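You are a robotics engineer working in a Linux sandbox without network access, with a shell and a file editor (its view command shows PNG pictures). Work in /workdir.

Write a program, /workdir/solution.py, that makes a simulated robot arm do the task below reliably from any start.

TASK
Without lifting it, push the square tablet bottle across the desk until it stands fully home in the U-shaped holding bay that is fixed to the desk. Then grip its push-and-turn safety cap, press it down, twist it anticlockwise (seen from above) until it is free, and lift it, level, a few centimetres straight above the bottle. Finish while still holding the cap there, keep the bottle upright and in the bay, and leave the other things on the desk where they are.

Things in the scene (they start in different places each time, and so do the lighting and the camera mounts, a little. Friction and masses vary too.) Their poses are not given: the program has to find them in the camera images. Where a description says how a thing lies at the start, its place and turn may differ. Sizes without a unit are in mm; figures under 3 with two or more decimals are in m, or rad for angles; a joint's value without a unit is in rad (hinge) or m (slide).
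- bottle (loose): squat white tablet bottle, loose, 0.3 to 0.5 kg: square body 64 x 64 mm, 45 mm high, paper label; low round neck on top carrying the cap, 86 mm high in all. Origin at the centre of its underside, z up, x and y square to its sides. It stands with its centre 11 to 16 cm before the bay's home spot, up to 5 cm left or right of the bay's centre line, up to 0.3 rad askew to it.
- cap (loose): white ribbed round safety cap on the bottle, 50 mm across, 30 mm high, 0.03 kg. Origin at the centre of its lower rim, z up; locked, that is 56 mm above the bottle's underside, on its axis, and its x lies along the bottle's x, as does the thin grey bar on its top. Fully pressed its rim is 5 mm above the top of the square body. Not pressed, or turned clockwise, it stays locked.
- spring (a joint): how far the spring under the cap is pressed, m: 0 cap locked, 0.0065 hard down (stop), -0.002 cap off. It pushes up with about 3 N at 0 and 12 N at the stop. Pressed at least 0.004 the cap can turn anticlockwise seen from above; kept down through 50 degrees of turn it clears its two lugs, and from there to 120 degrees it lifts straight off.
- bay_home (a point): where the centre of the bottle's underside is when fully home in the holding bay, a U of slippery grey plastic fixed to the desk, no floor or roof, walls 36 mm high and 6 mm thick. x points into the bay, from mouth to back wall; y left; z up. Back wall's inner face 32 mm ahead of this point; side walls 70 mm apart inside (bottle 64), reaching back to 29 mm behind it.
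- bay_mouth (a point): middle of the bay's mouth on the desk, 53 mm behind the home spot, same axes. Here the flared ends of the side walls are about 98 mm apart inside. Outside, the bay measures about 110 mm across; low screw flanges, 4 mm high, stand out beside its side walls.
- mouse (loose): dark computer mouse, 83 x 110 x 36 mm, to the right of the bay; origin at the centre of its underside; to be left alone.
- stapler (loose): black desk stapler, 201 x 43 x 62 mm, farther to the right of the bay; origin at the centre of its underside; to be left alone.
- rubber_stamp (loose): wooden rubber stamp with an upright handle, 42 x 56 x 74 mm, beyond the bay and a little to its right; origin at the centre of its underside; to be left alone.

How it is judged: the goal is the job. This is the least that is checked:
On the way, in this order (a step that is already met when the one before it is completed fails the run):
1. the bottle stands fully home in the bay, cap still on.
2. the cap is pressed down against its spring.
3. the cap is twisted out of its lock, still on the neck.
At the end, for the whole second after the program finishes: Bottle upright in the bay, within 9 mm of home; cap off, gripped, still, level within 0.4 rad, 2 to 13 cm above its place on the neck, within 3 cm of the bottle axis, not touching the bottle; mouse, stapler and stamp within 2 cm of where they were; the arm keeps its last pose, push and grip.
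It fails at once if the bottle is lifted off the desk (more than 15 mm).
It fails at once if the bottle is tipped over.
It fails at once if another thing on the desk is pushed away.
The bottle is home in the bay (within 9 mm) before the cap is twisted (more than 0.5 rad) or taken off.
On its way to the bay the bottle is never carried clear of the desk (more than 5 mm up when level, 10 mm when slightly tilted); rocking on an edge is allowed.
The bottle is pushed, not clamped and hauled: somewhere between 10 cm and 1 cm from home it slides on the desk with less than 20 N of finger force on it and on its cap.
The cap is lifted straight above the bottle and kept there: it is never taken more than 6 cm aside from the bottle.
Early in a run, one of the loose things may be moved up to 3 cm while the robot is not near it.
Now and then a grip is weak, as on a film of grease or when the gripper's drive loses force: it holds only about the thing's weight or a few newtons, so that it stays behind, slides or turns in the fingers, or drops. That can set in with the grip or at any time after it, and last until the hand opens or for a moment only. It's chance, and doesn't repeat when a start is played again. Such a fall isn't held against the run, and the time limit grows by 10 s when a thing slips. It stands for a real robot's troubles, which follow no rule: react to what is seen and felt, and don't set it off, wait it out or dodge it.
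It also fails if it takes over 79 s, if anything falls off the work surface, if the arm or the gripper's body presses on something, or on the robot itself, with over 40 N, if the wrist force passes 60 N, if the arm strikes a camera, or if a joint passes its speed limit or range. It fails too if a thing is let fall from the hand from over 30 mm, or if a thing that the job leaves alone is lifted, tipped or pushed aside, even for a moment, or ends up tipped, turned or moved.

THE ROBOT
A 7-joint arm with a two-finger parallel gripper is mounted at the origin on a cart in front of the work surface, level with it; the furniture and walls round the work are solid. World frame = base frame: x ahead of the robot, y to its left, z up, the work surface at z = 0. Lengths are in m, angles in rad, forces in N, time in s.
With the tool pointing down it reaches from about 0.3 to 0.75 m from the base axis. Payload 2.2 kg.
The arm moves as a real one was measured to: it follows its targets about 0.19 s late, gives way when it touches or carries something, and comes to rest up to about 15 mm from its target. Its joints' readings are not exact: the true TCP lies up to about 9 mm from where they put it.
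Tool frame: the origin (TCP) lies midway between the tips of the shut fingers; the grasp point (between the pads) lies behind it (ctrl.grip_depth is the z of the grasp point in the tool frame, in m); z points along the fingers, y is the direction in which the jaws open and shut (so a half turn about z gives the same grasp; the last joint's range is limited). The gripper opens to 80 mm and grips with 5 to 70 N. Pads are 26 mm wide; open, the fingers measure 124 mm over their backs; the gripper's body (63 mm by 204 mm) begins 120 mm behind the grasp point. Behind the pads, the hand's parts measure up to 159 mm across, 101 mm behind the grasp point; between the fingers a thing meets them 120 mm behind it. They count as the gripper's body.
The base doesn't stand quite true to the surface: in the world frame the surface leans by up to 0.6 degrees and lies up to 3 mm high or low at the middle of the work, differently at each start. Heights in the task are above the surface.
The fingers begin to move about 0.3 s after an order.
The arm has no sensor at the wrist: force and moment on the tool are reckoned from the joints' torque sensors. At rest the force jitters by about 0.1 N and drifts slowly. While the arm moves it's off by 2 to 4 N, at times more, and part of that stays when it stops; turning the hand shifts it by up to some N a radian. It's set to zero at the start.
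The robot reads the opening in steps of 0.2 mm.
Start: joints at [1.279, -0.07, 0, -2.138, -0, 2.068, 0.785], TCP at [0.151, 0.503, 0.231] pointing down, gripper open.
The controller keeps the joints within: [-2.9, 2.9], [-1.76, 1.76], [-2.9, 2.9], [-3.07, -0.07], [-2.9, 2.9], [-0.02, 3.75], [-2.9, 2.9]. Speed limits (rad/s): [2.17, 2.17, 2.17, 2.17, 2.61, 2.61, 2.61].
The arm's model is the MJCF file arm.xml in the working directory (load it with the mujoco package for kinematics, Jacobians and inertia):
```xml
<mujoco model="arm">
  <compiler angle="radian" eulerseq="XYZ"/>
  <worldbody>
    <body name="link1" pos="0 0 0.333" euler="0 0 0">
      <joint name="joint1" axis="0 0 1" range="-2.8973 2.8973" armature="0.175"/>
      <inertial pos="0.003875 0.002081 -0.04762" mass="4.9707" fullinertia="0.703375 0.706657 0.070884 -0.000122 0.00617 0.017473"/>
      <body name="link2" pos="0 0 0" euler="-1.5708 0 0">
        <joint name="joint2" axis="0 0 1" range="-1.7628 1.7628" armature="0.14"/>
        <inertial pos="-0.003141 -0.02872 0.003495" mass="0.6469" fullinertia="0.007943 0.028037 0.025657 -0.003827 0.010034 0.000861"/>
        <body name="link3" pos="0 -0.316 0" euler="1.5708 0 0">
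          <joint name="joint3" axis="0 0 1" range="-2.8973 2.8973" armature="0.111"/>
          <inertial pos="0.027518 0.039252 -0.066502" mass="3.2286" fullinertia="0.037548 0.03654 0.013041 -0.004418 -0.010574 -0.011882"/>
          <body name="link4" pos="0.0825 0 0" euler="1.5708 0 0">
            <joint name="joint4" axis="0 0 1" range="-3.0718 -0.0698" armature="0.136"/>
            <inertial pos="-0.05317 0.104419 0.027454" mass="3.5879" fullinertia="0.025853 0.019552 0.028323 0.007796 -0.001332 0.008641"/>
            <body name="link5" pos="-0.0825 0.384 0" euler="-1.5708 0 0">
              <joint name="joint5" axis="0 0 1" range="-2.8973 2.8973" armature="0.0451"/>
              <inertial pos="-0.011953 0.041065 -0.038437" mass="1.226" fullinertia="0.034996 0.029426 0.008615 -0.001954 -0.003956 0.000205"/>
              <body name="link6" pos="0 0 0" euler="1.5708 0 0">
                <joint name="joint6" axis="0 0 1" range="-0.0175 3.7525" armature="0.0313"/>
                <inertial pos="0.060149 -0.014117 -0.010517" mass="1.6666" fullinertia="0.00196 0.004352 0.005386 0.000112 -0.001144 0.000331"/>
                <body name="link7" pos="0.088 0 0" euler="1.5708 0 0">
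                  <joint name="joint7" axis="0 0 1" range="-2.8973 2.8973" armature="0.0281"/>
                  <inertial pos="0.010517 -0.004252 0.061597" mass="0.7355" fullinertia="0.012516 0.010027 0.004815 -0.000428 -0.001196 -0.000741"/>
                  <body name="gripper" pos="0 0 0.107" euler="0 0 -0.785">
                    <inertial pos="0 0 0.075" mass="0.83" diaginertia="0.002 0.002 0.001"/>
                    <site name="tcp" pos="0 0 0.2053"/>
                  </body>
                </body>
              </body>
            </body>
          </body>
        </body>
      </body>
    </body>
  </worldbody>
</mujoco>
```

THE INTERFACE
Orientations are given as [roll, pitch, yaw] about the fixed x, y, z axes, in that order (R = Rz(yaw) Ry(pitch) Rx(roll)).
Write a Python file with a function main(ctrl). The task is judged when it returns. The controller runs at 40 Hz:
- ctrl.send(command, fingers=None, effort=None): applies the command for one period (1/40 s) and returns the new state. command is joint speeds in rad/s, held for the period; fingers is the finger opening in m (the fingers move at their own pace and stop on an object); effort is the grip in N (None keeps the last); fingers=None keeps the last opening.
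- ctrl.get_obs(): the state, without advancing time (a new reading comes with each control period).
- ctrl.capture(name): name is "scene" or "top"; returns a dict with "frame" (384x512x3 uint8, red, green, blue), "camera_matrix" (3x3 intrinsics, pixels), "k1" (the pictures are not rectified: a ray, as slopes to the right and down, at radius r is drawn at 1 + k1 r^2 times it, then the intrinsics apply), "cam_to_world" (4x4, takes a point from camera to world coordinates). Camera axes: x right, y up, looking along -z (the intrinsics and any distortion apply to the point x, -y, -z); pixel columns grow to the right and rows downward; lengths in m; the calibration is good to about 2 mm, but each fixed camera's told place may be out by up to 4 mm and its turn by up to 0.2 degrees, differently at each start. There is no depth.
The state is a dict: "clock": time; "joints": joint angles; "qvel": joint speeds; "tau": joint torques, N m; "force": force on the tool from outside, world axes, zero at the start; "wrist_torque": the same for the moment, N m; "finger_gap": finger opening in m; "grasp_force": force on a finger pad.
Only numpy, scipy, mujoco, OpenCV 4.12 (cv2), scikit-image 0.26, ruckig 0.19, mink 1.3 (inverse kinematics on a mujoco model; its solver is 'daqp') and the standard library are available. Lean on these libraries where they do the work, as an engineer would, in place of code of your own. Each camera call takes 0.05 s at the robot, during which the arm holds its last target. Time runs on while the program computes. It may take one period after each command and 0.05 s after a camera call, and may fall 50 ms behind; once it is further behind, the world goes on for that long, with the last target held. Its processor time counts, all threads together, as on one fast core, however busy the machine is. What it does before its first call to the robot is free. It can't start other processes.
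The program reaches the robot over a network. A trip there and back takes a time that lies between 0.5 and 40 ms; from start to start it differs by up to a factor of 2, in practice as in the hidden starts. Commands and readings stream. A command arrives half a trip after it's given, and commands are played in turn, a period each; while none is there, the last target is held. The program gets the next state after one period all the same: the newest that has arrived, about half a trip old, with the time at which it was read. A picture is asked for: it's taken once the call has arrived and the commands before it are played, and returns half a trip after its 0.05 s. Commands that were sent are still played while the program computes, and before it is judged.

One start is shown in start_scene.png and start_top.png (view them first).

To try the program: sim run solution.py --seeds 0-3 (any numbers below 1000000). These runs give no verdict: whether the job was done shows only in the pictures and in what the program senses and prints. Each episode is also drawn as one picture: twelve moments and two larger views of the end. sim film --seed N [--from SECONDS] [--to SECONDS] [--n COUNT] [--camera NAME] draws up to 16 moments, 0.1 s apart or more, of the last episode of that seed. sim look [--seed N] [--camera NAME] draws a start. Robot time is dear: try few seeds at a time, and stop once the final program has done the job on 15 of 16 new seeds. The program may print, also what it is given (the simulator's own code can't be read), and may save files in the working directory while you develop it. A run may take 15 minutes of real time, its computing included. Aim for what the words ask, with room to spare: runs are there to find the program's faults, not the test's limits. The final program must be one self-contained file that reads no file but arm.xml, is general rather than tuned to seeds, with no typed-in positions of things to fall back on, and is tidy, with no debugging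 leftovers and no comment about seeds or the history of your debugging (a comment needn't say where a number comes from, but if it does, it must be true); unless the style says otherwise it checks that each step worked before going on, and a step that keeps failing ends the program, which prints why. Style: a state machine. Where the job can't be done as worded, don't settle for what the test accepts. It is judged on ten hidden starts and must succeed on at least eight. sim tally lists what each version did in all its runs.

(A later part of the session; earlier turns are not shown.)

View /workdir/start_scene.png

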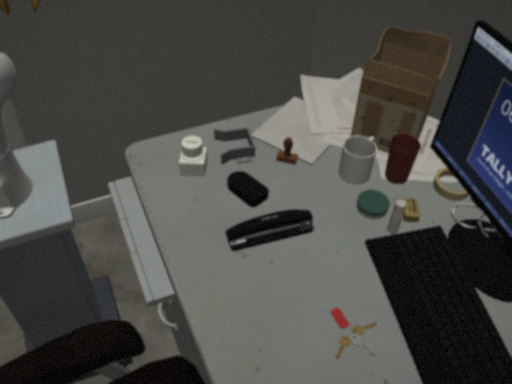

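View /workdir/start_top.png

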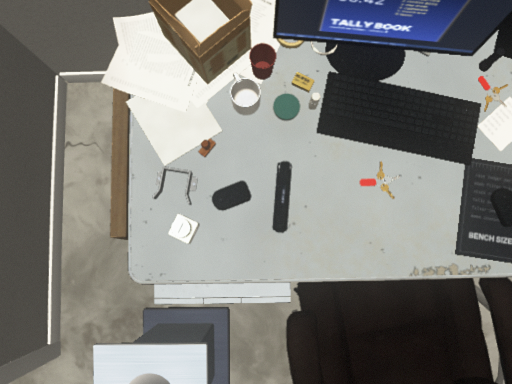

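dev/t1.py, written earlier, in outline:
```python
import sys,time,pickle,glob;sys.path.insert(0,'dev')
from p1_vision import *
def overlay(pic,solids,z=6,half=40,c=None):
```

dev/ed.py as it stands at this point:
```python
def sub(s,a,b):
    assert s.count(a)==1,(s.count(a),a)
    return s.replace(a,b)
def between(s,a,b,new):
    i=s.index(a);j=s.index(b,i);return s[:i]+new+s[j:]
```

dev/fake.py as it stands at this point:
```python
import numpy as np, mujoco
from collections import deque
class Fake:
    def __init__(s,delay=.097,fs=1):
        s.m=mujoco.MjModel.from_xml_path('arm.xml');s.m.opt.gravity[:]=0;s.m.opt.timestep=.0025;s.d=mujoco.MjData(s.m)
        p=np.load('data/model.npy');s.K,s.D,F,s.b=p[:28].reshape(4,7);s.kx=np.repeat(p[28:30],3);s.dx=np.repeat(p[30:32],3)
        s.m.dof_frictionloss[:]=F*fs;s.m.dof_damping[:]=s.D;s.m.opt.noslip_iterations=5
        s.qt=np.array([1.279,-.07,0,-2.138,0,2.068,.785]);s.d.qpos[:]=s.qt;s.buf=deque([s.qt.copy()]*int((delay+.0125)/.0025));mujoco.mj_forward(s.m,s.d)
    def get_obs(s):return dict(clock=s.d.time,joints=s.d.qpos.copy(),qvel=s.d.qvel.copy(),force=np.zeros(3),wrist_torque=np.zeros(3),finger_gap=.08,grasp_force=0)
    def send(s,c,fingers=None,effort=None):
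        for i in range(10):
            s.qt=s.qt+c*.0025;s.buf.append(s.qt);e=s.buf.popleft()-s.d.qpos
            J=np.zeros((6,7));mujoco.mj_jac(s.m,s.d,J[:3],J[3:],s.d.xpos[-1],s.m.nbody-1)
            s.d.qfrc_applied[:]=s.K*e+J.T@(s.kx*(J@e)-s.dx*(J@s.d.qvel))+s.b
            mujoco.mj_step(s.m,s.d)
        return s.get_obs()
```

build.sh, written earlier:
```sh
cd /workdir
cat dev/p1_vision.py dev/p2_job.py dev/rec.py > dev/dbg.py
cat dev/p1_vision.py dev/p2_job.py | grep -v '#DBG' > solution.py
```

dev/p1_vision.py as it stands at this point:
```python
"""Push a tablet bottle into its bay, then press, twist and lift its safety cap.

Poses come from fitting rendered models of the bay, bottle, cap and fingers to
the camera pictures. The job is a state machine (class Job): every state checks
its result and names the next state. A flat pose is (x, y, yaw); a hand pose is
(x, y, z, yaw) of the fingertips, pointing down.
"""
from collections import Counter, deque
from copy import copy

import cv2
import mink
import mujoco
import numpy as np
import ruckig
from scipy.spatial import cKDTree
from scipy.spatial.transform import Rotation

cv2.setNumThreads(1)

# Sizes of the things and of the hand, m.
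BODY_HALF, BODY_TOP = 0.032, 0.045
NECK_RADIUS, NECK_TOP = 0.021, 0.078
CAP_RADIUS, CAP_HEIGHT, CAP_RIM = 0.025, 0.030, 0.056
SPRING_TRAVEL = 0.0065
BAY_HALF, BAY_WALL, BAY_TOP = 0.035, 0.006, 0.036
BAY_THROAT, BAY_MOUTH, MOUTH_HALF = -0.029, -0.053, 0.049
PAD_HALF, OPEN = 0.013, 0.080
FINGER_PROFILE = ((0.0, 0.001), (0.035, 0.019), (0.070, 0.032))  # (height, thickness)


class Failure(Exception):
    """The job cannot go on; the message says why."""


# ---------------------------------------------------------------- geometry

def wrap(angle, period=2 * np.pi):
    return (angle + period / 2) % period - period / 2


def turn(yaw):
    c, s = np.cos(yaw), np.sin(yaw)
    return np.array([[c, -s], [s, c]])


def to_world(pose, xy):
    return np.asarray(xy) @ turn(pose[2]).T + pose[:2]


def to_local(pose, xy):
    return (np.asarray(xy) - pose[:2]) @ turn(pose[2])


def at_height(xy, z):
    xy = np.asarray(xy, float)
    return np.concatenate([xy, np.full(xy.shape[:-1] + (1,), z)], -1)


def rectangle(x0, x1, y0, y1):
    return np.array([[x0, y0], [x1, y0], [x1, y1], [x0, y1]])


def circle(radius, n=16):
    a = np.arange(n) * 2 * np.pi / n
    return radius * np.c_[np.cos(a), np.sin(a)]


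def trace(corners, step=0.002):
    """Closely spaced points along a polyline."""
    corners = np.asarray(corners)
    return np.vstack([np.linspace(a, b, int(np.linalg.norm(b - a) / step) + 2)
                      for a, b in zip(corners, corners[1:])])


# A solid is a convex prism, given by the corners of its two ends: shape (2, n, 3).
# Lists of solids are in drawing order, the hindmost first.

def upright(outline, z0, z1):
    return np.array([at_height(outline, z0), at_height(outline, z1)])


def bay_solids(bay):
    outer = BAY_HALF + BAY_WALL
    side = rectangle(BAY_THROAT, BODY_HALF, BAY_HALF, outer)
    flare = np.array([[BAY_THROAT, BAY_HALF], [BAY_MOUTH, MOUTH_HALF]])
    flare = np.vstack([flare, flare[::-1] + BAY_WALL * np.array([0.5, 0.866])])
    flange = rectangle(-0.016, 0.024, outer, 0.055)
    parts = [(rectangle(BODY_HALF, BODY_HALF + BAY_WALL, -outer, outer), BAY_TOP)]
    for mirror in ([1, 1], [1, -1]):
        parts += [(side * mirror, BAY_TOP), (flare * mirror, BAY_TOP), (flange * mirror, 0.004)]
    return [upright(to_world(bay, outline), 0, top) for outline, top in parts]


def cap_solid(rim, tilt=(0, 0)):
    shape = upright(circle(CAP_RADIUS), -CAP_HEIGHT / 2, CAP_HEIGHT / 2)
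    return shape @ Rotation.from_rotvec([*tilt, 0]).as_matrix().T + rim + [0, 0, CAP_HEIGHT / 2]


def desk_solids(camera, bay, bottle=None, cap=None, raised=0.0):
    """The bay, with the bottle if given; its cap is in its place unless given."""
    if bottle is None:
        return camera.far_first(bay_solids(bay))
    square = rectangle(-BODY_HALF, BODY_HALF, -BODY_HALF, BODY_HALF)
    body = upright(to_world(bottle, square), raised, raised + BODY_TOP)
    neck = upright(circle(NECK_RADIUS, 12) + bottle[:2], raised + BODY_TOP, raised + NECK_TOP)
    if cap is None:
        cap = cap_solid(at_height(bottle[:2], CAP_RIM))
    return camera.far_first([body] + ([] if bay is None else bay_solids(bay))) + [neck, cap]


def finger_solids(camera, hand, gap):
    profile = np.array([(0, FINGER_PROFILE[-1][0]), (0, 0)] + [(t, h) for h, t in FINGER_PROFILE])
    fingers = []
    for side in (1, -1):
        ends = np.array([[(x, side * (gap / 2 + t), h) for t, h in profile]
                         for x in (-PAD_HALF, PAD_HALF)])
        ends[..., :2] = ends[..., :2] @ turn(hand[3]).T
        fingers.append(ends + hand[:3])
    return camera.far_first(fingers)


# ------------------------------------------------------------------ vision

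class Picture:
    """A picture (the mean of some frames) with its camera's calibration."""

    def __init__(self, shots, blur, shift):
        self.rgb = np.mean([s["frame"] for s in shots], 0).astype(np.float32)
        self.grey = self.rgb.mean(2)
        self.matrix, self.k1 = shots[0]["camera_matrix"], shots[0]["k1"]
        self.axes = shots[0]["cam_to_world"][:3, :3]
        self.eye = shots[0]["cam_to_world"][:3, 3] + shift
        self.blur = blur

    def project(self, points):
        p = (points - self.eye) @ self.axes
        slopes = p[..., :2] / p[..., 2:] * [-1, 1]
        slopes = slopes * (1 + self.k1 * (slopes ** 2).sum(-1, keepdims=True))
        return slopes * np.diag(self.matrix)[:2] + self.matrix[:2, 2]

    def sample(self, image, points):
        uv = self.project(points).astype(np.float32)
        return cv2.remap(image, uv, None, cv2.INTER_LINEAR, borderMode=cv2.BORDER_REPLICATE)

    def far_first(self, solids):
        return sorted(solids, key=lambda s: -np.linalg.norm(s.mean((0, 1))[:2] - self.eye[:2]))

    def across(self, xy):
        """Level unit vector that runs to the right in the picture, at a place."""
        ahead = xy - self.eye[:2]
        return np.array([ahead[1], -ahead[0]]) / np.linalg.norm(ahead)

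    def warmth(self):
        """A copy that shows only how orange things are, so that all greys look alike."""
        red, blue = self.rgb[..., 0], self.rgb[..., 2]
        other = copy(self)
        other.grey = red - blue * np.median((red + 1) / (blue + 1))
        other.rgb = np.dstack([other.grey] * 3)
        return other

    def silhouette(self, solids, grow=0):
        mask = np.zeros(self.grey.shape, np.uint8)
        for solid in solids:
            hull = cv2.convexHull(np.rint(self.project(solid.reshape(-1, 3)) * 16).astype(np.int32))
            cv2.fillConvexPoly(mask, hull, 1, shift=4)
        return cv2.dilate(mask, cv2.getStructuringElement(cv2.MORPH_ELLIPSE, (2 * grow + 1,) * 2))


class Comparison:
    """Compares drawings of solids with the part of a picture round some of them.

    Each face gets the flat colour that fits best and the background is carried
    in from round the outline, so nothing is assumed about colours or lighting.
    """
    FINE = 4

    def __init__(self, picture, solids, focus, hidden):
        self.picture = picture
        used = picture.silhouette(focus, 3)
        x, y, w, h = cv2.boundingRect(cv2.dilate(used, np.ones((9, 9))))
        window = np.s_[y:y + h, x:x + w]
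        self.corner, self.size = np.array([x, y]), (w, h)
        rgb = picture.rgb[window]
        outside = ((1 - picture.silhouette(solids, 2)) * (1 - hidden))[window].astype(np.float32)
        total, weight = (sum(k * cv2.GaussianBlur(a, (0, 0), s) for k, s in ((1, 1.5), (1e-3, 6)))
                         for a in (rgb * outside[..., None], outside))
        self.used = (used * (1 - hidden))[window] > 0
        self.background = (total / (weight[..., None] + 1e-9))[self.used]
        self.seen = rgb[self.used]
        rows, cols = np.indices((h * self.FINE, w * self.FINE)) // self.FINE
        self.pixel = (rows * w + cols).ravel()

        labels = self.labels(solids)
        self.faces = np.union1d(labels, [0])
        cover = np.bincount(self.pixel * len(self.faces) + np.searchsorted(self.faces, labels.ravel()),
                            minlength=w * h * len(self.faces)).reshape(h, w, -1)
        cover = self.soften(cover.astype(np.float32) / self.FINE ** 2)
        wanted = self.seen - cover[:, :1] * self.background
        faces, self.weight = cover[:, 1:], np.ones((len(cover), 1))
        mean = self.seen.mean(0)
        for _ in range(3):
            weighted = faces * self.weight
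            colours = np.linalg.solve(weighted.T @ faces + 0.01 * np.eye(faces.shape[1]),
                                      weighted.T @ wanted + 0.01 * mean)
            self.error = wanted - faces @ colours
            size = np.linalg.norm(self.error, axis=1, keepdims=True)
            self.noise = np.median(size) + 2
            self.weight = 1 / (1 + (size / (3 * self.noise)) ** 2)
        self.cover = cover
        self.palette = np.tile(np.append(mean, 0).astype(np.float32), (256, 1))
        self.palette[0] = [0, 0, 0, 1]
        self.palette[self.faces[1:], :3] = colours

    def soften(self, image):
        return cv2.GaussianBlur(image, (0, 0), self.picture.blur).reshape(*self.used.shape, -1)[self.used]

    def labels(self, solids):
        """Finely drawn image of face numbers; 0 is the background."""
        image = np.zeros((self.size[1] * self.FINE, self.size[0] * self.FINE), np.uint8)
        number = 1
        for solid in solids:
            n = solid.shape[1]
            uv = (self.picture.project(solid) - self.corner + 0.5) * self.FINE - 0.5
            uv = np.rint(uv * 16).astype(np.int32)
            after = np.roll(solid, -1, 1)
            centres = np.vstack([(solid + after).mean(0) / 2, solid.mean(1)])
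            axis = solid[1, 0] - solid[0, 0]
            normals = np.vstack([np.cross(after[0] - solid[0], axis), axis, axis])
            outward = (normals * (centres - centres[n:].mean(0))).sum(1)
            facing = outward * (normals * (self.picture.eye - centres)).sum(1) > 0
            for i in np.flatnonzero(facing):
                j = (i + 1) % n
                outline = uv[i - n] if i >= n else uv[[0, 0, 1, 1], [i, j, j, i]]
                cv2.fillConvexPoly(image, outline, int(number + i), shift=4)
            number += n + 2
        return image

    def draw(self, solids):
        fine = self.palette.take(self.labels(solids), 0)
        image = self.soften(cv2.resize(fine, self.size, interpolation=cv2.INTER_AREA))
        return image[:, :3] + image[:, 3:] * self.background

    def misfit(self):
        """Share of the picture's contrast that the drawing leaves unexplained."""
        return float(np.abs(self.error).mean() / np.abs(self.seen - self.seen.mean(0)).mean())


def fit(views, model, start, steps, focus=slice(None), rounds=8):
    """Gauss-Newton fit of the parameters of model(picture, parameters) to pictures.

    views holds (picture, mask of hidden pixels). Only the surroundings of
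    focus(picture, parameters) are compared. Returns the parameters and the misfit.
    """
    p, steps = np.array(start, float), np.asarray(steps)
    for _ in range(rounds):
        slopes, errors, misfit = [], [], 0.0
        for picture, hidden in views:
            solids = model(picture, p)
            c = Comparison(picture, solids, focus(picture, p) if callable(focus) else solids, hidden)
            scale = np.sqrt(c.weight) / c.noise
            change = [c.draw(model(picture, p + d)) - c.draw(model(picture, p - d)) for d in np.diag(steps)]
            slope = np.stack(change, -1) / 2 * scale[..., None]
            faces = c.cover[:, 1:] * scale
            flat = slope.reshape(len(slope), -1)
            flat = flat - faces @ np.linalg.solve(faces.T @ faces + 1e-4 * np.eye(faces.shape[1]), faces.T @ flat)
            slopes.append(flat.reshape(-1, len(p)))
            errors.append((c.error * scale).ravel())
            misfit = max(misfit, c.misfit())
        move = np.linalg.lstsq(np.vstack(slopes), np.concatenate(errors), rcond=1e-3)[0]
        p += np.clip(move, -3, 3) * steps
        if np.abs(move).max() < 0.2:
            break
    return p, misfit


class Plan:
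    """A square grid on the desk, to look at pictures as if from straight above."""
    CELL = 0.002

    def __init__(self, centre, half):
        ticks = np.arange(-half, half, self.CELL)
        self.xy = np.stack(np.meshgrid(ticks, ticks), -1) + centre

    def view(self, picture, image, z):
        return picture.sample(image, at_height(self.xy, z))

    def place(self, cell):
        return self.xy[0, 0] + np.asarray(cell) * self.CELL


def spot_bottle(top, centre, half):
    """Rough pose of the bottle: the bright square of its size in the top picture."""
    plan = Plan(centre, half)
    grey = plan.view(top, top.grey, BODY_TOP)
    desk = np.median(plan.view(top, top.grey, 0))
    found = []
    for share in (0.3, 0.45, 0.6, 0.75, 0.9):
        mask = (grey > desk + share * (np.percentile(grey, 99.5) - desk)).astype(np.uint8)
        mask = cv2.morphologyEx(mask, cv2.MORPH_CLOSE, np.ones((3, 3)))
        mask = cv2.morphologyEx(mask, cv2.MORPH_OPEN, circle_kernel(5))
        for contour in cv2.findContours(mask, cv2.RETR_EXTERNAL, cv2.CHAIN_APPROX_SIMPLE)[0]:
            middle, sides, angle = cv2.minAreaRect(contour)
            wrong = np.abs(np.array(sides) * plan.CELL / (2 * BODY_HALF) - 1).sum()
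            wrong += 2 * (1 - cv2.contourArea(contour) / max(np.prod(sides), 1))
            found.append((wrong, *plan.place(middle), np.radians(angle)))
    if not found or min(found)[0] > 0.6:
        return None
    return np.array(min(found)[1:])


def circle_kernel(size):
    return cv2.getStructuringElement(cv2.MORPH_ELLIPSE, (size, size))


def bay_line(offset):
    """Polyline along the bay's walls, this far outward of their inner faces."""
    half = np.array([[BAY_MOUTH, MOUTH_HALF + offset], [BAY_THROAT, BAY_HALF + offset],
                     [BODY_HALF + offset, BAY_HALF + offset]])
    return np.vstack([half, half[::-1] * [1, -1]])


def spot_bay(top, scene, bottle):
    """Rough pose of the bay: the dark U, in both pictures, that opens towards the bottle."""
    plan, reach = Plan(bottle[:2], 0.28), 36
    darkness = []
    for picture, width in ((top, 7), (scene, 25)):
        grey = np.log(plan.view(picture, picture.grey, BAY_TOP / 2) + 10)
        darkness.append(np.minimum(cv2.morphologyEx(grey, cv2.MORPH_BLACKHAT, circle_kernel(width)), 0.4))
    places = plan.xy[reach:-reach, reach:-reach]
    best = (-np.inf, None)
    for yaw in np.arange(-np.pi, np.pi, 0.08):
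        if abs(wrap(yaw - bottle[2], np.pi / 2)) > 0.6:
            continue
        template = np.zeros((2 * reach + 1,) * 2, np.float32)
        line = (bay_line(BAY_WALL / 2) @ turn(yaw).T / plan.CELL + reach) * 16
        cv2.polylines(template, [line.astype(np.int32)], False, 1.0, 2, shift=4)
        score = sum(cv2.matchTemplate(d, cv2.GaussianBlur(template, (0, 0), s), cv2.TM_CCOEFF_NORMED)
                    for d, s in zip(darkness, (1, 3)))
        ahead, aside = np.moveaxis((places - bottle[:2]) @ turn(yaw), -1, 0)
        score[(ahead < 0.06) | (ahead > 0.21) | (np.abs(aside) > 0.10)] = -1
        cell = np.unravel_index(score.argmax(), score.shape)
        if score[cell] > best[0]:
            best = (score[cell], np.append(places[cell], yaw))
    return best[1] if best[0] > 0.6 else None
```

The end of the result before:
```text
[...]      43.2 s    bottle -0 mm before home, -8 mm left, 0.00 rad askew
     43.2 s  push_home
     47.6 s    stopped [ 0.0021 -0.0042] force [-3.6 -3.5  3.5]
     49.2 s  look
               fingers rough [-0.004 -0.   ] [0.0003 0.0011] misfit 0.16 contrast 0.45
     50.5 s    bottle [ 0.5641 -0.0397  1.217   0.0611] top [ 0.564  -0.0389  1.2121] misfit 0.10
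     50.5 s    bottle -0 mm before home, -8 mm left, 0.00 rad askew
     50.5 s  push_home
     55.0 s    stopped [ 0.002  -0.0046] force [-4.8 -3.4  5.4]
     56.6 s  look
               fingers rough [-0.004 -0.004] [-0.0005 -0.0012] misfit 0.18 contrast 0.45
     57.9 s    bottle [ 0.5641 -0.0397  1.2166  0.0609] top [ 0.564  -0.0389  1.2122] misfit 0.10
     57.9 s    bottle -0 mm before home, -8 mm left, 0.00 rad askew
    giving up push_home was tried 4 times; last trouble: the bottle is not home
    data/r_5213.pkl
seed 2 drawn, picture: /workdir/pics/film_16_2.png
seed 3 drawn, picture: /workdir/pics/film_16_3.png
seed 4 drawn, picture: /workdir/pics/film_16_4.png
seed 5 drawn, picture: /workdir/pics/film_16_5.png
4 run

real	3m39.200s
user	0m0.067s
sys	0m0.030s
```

```bash
cd /workdir; cat > dev/t6.py <<'E'
import sys;sys.path.insert(0,'dev')
from t1 import *
ims=[]
for name in ('1017','5213'):
    L,P=pickle.load(open(f'data/r_{name}.pkl','rb'));bay,b=P[-1][4:6]
    sc=Picture([P[1][1],P[2][1]],1.,0);c=at_height(bay[:2],.03)
    ims.append(overlay(sc,bay_solids(bay),10,32,c))
    sc=Picture([P[-2][1]],1.,0)
    ims.append(overlay(sc,desk_solids(sc,None,b),10,32,c))
    ims.append(overlay(Picture([P[-1][1]],1.,0),[],10,32,c))
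sheet(ims,'pics/a.png',3)
E
python dev/t6.py
```

View /workdir/pics/a.png

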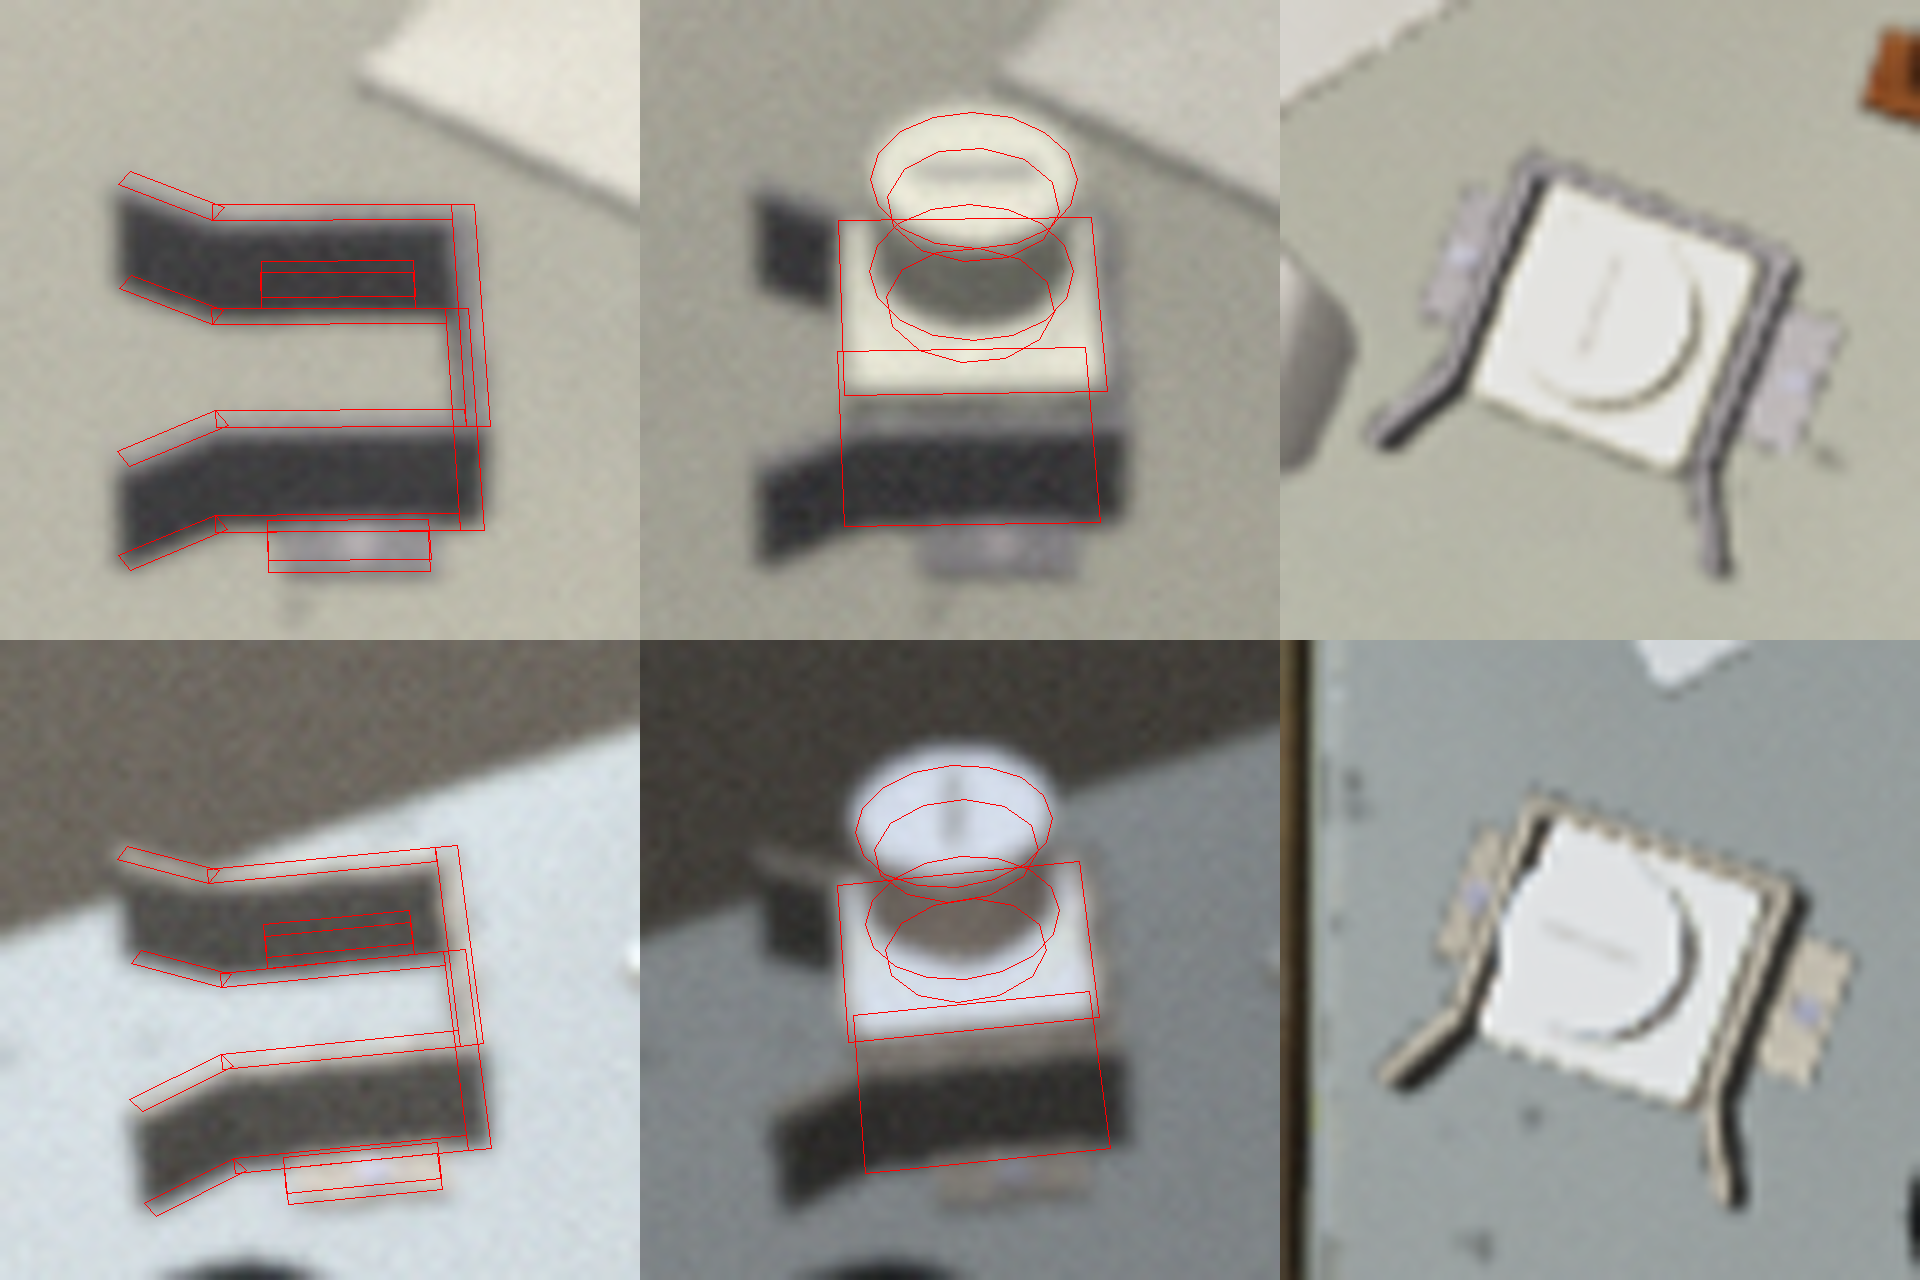

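```bash
cd /workdir; cat > dev/t7.py <<'E'
import sys;sys.path.insert(0,'dev')
from t1 import *
H=np.zeros((384,512),np.uint8)
D=[]
for s in range(8):
    d=pickle.load(open(f'data/s{s}.pkl','rb'));top=Picture(d['top'],.6,0);sc=Picture(d['scene'],1.,0)
    b=spot_bottle(top,[.52,0],.3);y=spot_bay(top,sc,b)
    y=fit([(sc,H)],desk_solids,y,[.001,.001,.02],rounds=15)[0];b=fit([(sc,H)],lambda c,x:desk_solids(c,None,x),b,[.001,.001,.03],rounds=15)[0]
    D.append((d['scene'],y,b))
pickle.dump(D,open('data/D.pkl','wb'))
for g in (1,1.5,2.2):
  for blur in (.8,1.,1.2):
    R=[]
    for shots,y,b in D[:6]:
        sc=Picture(shots,blur,0);sc.rgb=(120*(sc.rgb/120)**g).astype('f')
        yy,m=fit([(sc,H)],desk_solids,y,[.001,.001,.02])
        bb,m2=fit([(sc,H)],lambda c,x:desk_solids(c,None,x[:3],cap_solid(at_height(x[:2],x[3]))),[*b,.056],[.001,.001,.03,.001])
        R.append([m,m2,(yy-y)[1]*1e3,(bb[:3]-b)[1]*1e3,bb[3]*1e3])
    print(g,blur,np.mean(R,0),np.std(R,0)[2:])
ims=[]
for shots,y,b in D[:4]:
    sc=Picture(shots,1.,0)
    for so in (desk_solids(sc,y),desk_solids(sc,None,b)):
        c=Comparison(sc,so,so,H)
        for v in (c.seen,c.seen-c.error,c.error*5+90):
            im=np.zeros((64,64,3));a=np.zeros(c.used.shape+(3,));a[c.used]=v;a=a[:64,:64];im[:a.shape[0],:a.shape[1]]=a
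            ims.append(cv2.resize(np.clip(im*1.3,0,255).astype('uint8'),None,fx=5,fy=5,interpolation=0)[...,::-1])
sheet(ims,'pics/a.png',6)
E
OMP_NUM_THREADS=1 python dev/t7.py
```

View /workdir/pics/a.png

```text
1 0.8 [ 0.1309  0.1676 -0.0471 -0.7047 57.0596] [0.0313 0.4043 0.6224]
1 1.0 [ 0.1172  0.155   0.0625 -0.6568 56.9084] [0.0216 0.4556 0.6681]
1 1.2 [ 0.1142  0.157   0.2448 -0.4712 56.6253] [0.0904 0.4599 0.661 ]
1.5 0.8 [ 0.1206  0.1543 -0.0532 -0.5042 56.7946] [0.0531 0.407  0.5572]
1.5 1.0 [ 0.1072  0.1422  0.0726 -0.4469 56.6217] [0.0402 0.4477 0.5714]
1.5 1.2 [ 0.1051  0.1447  0.3194 -0.2209 56.3173] [0.1094 0.5114 0.6304]
2.2 0.8 [ 0.1145  0.1444 -0.1256 -0.1763 56.459 ] [0.1345 0.3276 0.4221]
2.2 1.0 [ 0.1021  0.1351  0.0149 -0.054  56.2541] [0.1008 0.3712 0.4835]
2.2 1.2 [ 0.1063  0.1421  0.1915  0.145  55.9326] [0.1702 0.4534 0.5494]
```

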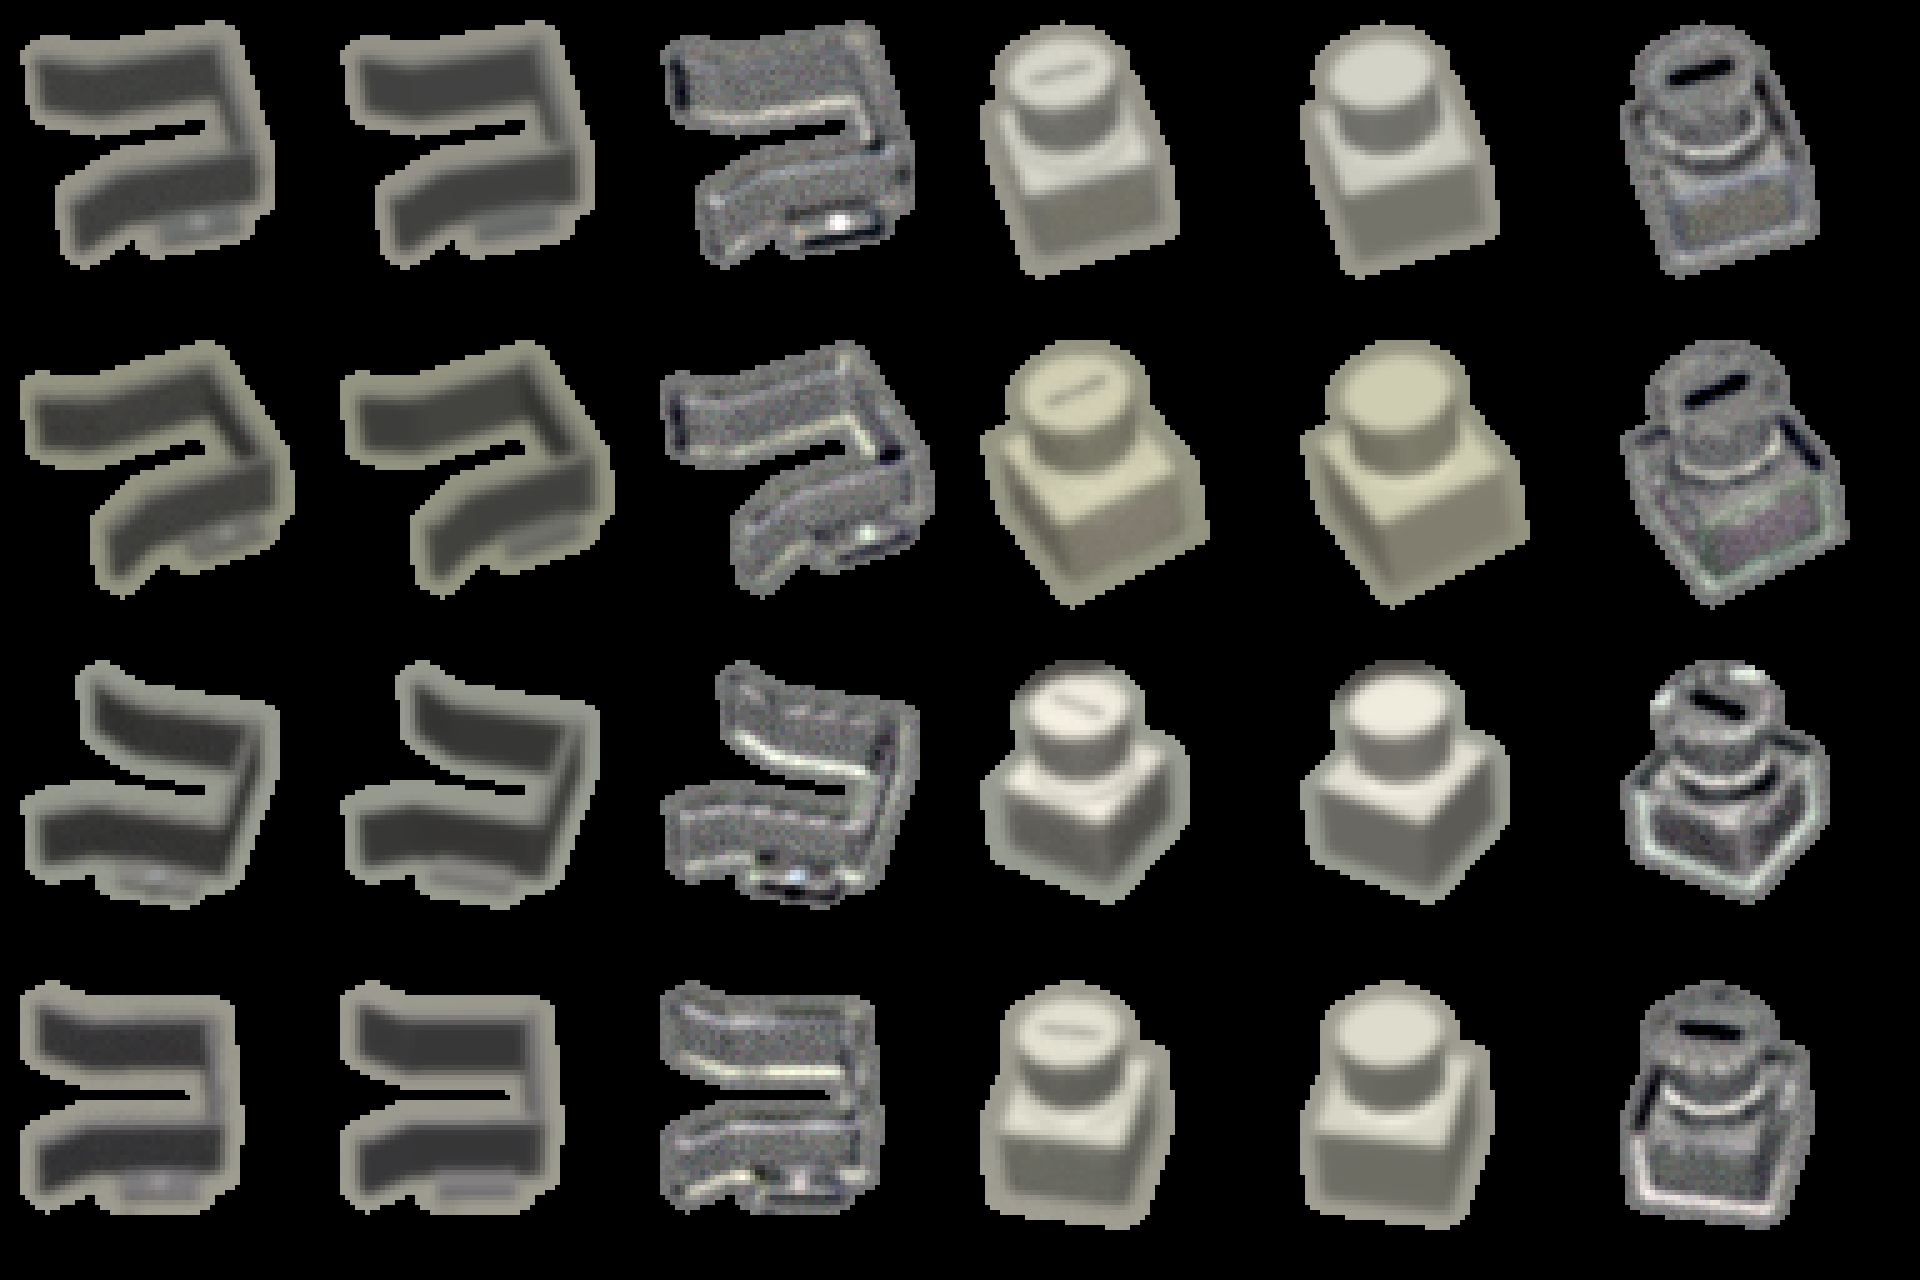

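```bash
cd /workdir; python - <<'E'
import sys;sys.path.insert(0,'dev')
from ed import *
v=open('dev/p1_vision.py').read()
v=sub(v,'''        self.grey = self.rgb.mean(2)
''','''        self.grey = self.rgb.mean(2)
        self.light = 120 * (self.rgb / 120) ** 2.2    # the lens blurs light, not pixel values
''')
v=sub(v,'rgb = picture.rgb[window]','light = picture.light[window]')
v=sub(v,'(rgb * outside','(light * outside');v=sub(v,'self.seen = rgb[','self.seen = light[')
v=sub(v,'self.rgb[..., 0], self.rgb[..., 2]','self.light[..., 0], self.light[..., 2]')
v=sub(v,'other.rgb = np','other.light = np')
v=sub(v,'''            uv = np.rint(uv * 16).astype(np.int32)
''','''            spokes = uv - uv.mean((0, 1))    # OpenCV fills half a pixel beyond an outline
            uv -= SHR * spokes / np.linalg.norm(spokes, axis=2, keepdims=True)
            uv = np.rint(uv * 16).astype(np.int32)
''')
v=sub(v,'class Failure','SHR = 0.7\nclass Failure')
open('dev/p1_vision.py','w').write(v)
E
sh dev/build.sh
cat > dev/replay.py <<'E'
import sys,pickle;sys.path.insert(0,'dev')
import dbg
from dbg import *
from fake import Fake
np.set_printoptions(precision=1,suppress=True,linewidth=200)
dbg.print=lambda *a:None
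def replay(name):
    L,P=pickle.load(open(f'data/r_{name}.pkl','rb'));zo=P[-1][-1][2]
    c=Fake();it=iter(P);c.capture=lambda n:next(it)[1];j=Job(c);j.survey();print(name,'bay',j.bay*1e3,'rim',round(j.cap_rim*1e3,1))
    k=3
    while k<len(P)-2:
        top=None
        if P[k][0]=='top':top=Picture([P[k][1]],.6,j.top_shift);k+=1
        n,s,o,hand,bay,bo,off=P[k];sc=Picture([s,P[k+1][1]],1.,0);k+=2
        hand=hand+[0,0,zo-off[2],0];r=find_fingers(sc,hand,o['finger_gap']);t=f"  {o['clock']:5.1f} gap {o['finger_gap']*1e3:2.0f} off {None if r is None else (r+off[:2])*1e3} (was {off[:2]*1e3})"
        if top is not None:
            ok=j.locate_bottle(top,sc,bo[:2],.14);t+=f' bottle {ok} {j.in_bay()*[1e3,1e3,57]} rim {j.cap_rim*1e3:.1f}'
        elif .04<o['finger_gap']<.06 and r is not None:
            j.arm.obs=o;j.arm.offset=np.r_[off[:2]+r,zo];h=j.locate_held_cap(sc)
            t+=f' held dz {None if h is None else ((h[0][0,:,2].mean()-hand[2])*1e3).round(1)} tilt {h and round(h[1],2)} hand-in-bay {to_local(j.bay,hand[:2]+r)*1e3}'
        print(t)
for shr in eval(sys.argv[1]):
    dbg.SHR=shr;print('SHR',shr)
    for n in sys.argv[2:]:replay(n)
E
OMP_NUM_THREADS=1 python dev/replay.py [0,.7] 0139 4732 0634 1017 6116 5213
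```

```text
SHR 0
0139 bay [ 522.8 -178.2 -230.2] rim 56.6
    4.1 gap  0 off [ 0.4 17.9] (was [0. 0.])
   10.8 gap 40 off [-3.2 15.9] (was [-3.7  7.3]) bottle True [-123.    40.5    8.1] rim 56.7
   20.6 gap 40 off [-3.1 15.4] (was [-3.5 14.9]) bottle True [-130.4   -3.5   -0.6] rim 56.6
   32.8 gap 40 off [-1.6 16.9] (was [-3.  15.8]) bottle True [ 0.5  0.3 -0.1] rim 56.9
   35.2 gap 80 off [-1.7 11.9] (was [-5.3  7.6])
   42.1 gap 47 off [-0.5 15.7] (was [-5.3  7.6]) held dz -11.2 tilt 0.01 hand-in-bay [1.9 8.1]
   46.1 gap 47 off [-0.1 16.9] (was [-5.3  7.6]) held dz -11.3 tilt 0.03 hand-in-bay [ 2.9 11.7]
4732 bay [ 544.1 -130.6  -25.9] rim 56.3
    4.0 gap  0 off [-1.9  7.5] (was [0. 0.])
   10.7 gap 40 off [-3.   5.2] (was [-3.7  2.7]) bottle True [-132.4  -39.9    9.1] rim 56.3
   21.0 gap 40 off [-3.   5.4] (was [-3.9  5.5]) bottle True [-131.6    1.    -0.3] rim 57.2
   33.1 gap 40 off [-2.   7.2] (was [-4.   5.3]) bottle True [ 1.1 -0.7 -0.6] rim 57.2
   35.2 gap 80 off [-2.2  5.7] (was [-2.7  6.5])
   41.9 gap 47 off [-1.7  6.7] (was [-2.7  6.5]) held dz -7.6 tilt 0.03 hand-in-bay [ 1.7 -0.9]
   45.0 gap 47 off [-2.2  6.9] (was [-2.7  6.5]) held dz -7.8 tilt 0.04 hand-in-bay [ 2.1 -1.4]
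0634 bay [ 590.4 -162.4 -686. ] rim 55.5
    3.7 gap  0 off [-2.5 13.3] (was [0. 0.])
   10.6 gap 40 off [-6.7 13.2] (was [-3.5 12.7]) bottle True [-130.9   22.6  -14.9] rim 55.5
   18.8 gap 40 off [-6.6 12.3] (was [-6.9 14.1]) bottle True [-124.7   -3.1   -0. ] rim 55.6
   29.1 gap 40 off [-5.9 13.6] (was [-6.6 13.7]) bottle True [1.  1.1 0.2] rim 56.1
   30.9 gap 80 off [-6.5  8.4] (was [-5.8 14.8])
   36.5 gap 47 off [-3.  12.3] (was [-3.8 15.9]) held dz -11.3 tilt 0.01 hand-in-bay [2.1 0.9]
   38.9 gap 47 off [-2.1 15.7] (was [-3.8 15.9]) held dz -14.6 tilt 0.03 hand-in-bay [1.9 4.1]
1017 bay [ 591.7 -161.4 -378. ] rim 55.7
    3.6 gap  0 off [-2.   9.4] (was [0. 0.])
   10.3 gap 40 off [-7.   0.1] (was [-3.1  7.2]) bottle True [-150.7   -9.5  -11.2] rim 55.6
   21.2 gap 40 off [-6.7  0.2] (was [-6.1  2.1]) bottle True [-0.  -1.3  0.5] rim 57.1
   22.9 gap 80 off [-7.3 -3.4] (was [-5.5  1.4])
   28.6 gap 40 off [-6.3  1.3] (was [-5.9  5.2]) bottle True [ 0.  -4.9  0.5] rim 56.6
   36.0 gap 40 off [-6.3  0.1] (was [-5.3  2. ]) bottle True [ 0.  -5.   0.2] rim 56.6
   43.4 gap 40 off [-5.8  1.8] (was [-5.7  0.8]) bottle True [ 0.  -4.9  0.3] rim 56.5
   50.8 gap 40 off [-6.3  0.2] (was [-4.9  3.2]) bottle True [ 0.  -5.1  0.1] rim 56.7
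6116 bay [ 534.  -146.3 -377. ] rim 56.6
    3.5 gap  0 off [-3.7 14.8] (was [0. 0.])
    9.9 gap 40 off [-8.4 11.1] (was [-6.5  8. ]) bottle True [-130.   -13.3  -11.2] rim 56.9
   20.4 gap 40 off [-7.6  8.8] (was [-8.7 10.2]) bottle True [ 1.3 -2.7 -0.1] rim 57.5
   22.0 gap 80 off [-5.3 11.6] (was [-6.6  9. ])
   27.6 gap 47 off [-3.8 12.8] (was [-3.9 11.3]) held dz -13.5 tilt 0.0 hand-in-bay [1.9 1.5]
   29.9 gap 47 off [-4.2 13.1] (was [-3.9 11.3]) held dz -13.2 tilt 0.02 hand-in-bay [0.8 2.6]
5213 bay [ 566.5  -31.6 -353.9] rim 56.7
    3.3 gap  0 off [-3.  16.7] (was [0. 0.])
    9.8 gap 40 off [-5.9 17.5] (was [-6.4  6.8]) bottle True [-152.6  -14.5  -15.1] rim 56.7
   20.9 gap 40 off None (was [-8.7  8. ]) bottle True [ 0.6 -2.   0. ] rim 57.3
   22.6 gap 80 off [-3.  15.7] (was [-6.1  7.4])
   28.1 gap 47 off [-2.8 15.2] (was [-4.7 13.1]) held dz -17.8 tilt 0.01 hand-in-bay [1.5 4.5]
   30.4 gap 47 off [-3.  15.9] (was [-4.7 13.1]) held dz -18.2 tilt 0.01 hand-in-bay [1.4 5.4]
   35.8 gap 40 off None (was [-4.7 13.1]) bottle True [ 0.5 -6.9 -0.1] rim 59.0
   43.2 gap 40 off None (was [-5.5  8.3]) bottle True [ 0.6 -6.7 -0.1] rim 59.0
   50.5 gap 40 off None (was [-5.9  6.9]) bottle True [ 0.6 -6.7 -0. ] rim 58.9
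   57.9 gap 40 off None (was [-5.6  8. ]) bottle True [ 0.6 -6.6 -0.1] rim 58.9
SHR 0.7
0139 bay [ 522.6 -178.7 -231. ] rim 56.6
    4.1 gap  0 off [ 0.6 17.7] (was [0. 0.])
   10.8 gap 40 off [-3.5 15.4] (was [-3.7  7.3]) bottle True [-123.1   40.8    8.1] rim 56.6
   20.6 gap 40 off [-3.4 15. ] (was [-3.5 14.9]) bottle True [-130.3   -3.3   -0.5] rim 56.8
   32.8 gap 40 off [-1.5 16.4] (was [-3.  15.8]) bottle True [0.4 0.7 0.2] rim 56.8
   35.2 gap 80 off [-2.  11.4] (was [-5.3  7.6])
   42.1 gap 47 off [-0.7 15. ] (was [-5.3  7.6]) held dz -10.4 tilt 0.03 hand-in-bay [1.9 7.9]
   46.1 gap 47 off [-0.3 15.9] (was [-5.3  7.6]) held dz -10.1 tilt 0.05 hand-in-bay [ 3.  11.2]
4732 bay [ 544.1 -130.8  -26.1] rim 56.6
    4.0 gap  0 off [-2.1  6.7] (was [0. 0.])
   10.7 gap 40 off [-3.   4.5] (was [-3.7  2.7]) bottle True [-132.6  -40.     9.3] rim 56.6
   21.0 gap 40 off [-3.2  4.6] (was [-3.9  5.5]) bottle True [-131.8    1.    -0.5] rim 57.1
   33.1 gap 40 off [-2.4  6.6] (was [-4.   5.3]) bottle True [ 0.9 -0.6 -0.3] rim 57.2
   35.2 gap 80 off [-2.7  5.1] (was [-2.7  6.5])
   41.9 gap 47 off [-1.8  6.2] (was [-2.7  6.5]) held dz -7.0 tilt 0.05 hand-in-bay [ 1.6 -1.2]
   45.0 gap 47 off [-2.3  6.4] (was [-2.7  6.5]) held dz -7.3 tilt 0.05 hand-in-bay [ 2.  -1.6]
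0634 bay [ 590.4 -162.7 -686.2] rim 55.8
    3.7 gap  0 off [-2.4 12.8] (was [0. 0.])
   10.6 gap 40 off [-6.9 11.8] (was [-3.5 12.7]) bottle True [-130.8   22.3  -14.5] rim 55.8
   18.8 gap 40 off [-6.7 11.5] (was [-6.9 14.1]) bottle True [-124.5   -3.2   -0. ] rim 55.8
   29.1 gap 40 off [-6.2 12.6] (was [-6.6 13.7]) bottle True [1.  1.  0.3] rim 56.3
   30.9 gap 80 off [-6.7  7.6] (was [-5.8 14.8])
   36.5 gap 47 off [-3.5 11.4] (was [-3.8 15.9]) held dz -10.2 tilt 0.03 hand-in-bay [2.1 0.2]
   38.9 gap 47 off [-3.1 13.8] (was [-3.8 15.9]) held dz -12.6 tilt 0.05 hand-in-bay [2.1 2.3]
1017 bay [ 591.6 -161.5 -374.7] rim 55.7
    3.6 gap  0 off [-2.6  6.4] (was [0. 0.])
   10.3 gap 40 off [-7.   0.1] (was [-3.1  7.2]) bottle True [-150.5   -9.1  -11.6] rim 55.6
   21.2 gap 40 off [-7.2 -0. ] (was [-6.1  2.1]) bottle True [ 0.  -1.   0.6] rim 56.8
   22.9 gap 80 off [-7.3 -3.1] (was [-5.5  1.4])
   28.6 gap 40 off [-6.9  0.4] (was [-5.9  5.2]) bottle True [ 0.  -5.   0.1] rim 56.6
   36.0 gap 40 off [-6.5  0.3] (was [-5.3  2. ]) bottle True [ 0.1 -4.8  0. ] rim 56.4
   43.4 gap 40 off [-6.7  0.7] (was [-5.7  0.8]) bottle True [ 0.1 -5.   0.1] rim 56.6
   50.8 gap 40 off [-7.1 -1. ] (was [-4.9  3.2]) bottle True [ 0.1 -4.9  0.2] rim 56.5
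6116 bay [ 533.7 -146.4 -374.4] rim 56.7
    3.5 gap  0 off [-5.1 10.2] (was [0. 0.])
    9.9 gap 40 off [-8.5 10. ] (was [-6.5  8. ]) bottle True [-129.7  -13.1  -11.2] rim 57.0
   20.4 gap 40 off [-8.1  7.9] (was [-8.7 10.2]) bottle True [ 1.6 -2.7 -0.1] rim 57.4
   22.0 gap 80 off [-5.7 11.1] (was [-6.6  9. ])
   27.6 gap 47 off [-4.1 12.2] (was [-3.9 11.3]) held dz -12.6 tilt 0.02 hand-in-bay [2.1 0.9]
   29.9 gap 47 off [-4.6 12. ] (was [-3.9 11.3]) held dz -11.7 tilt 0.04 hand-in-bay [1.1 1.6]
5213 bay [ 566.4  -31.6 -352.4] rim 56.9
    3.3 gap  0 off [-3.1 16. ] (was [0. 0.])
    9.8 gap 40 off [-5.6 18.4] (was [-6.4  6.8]) bottle True [-152.3  -14.5  -15. ] rim 57.0
   20.9 gap 40 off None (was [-8.7  8. ]) bottle True [ 0.7 -1.6  0.1] rim 57.1
   22.6 gap 80 off [-2.7 16.2] (was [-6.1  7.4])
   28.1 gap 47 off [-2.9 14.8] (was [-4.7 13.1]) held dz -17.3 tilt 0.02 hand-in-bay [1.7 4.2]
   30.4 gap 47 off [-3.3 15.1] (was [-4.7 13.1]) held dz -17.2 tilt 0.03 hand-in-bay [1.5 4.7]
   35.8 gap 40 off None (was [-4.7 13.1]) bottle True [ 0.6 -6.4 -0.2] rim 58.7
   43.2 gap 40 off None (was [-5.5  8.3]) bottle True [ 0.8 -6.4 -0.1] rim 58.7
   50.5 gap 40 off None (was [-5.9  6.9]) bottle True [ 0.8 -6.5 -0.1] rim 58.8
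   57.9 gap 40 off None (was [-5.6  8. ]) bottle True [ 0.8 -6.4 -0.2] rim 58.7
```

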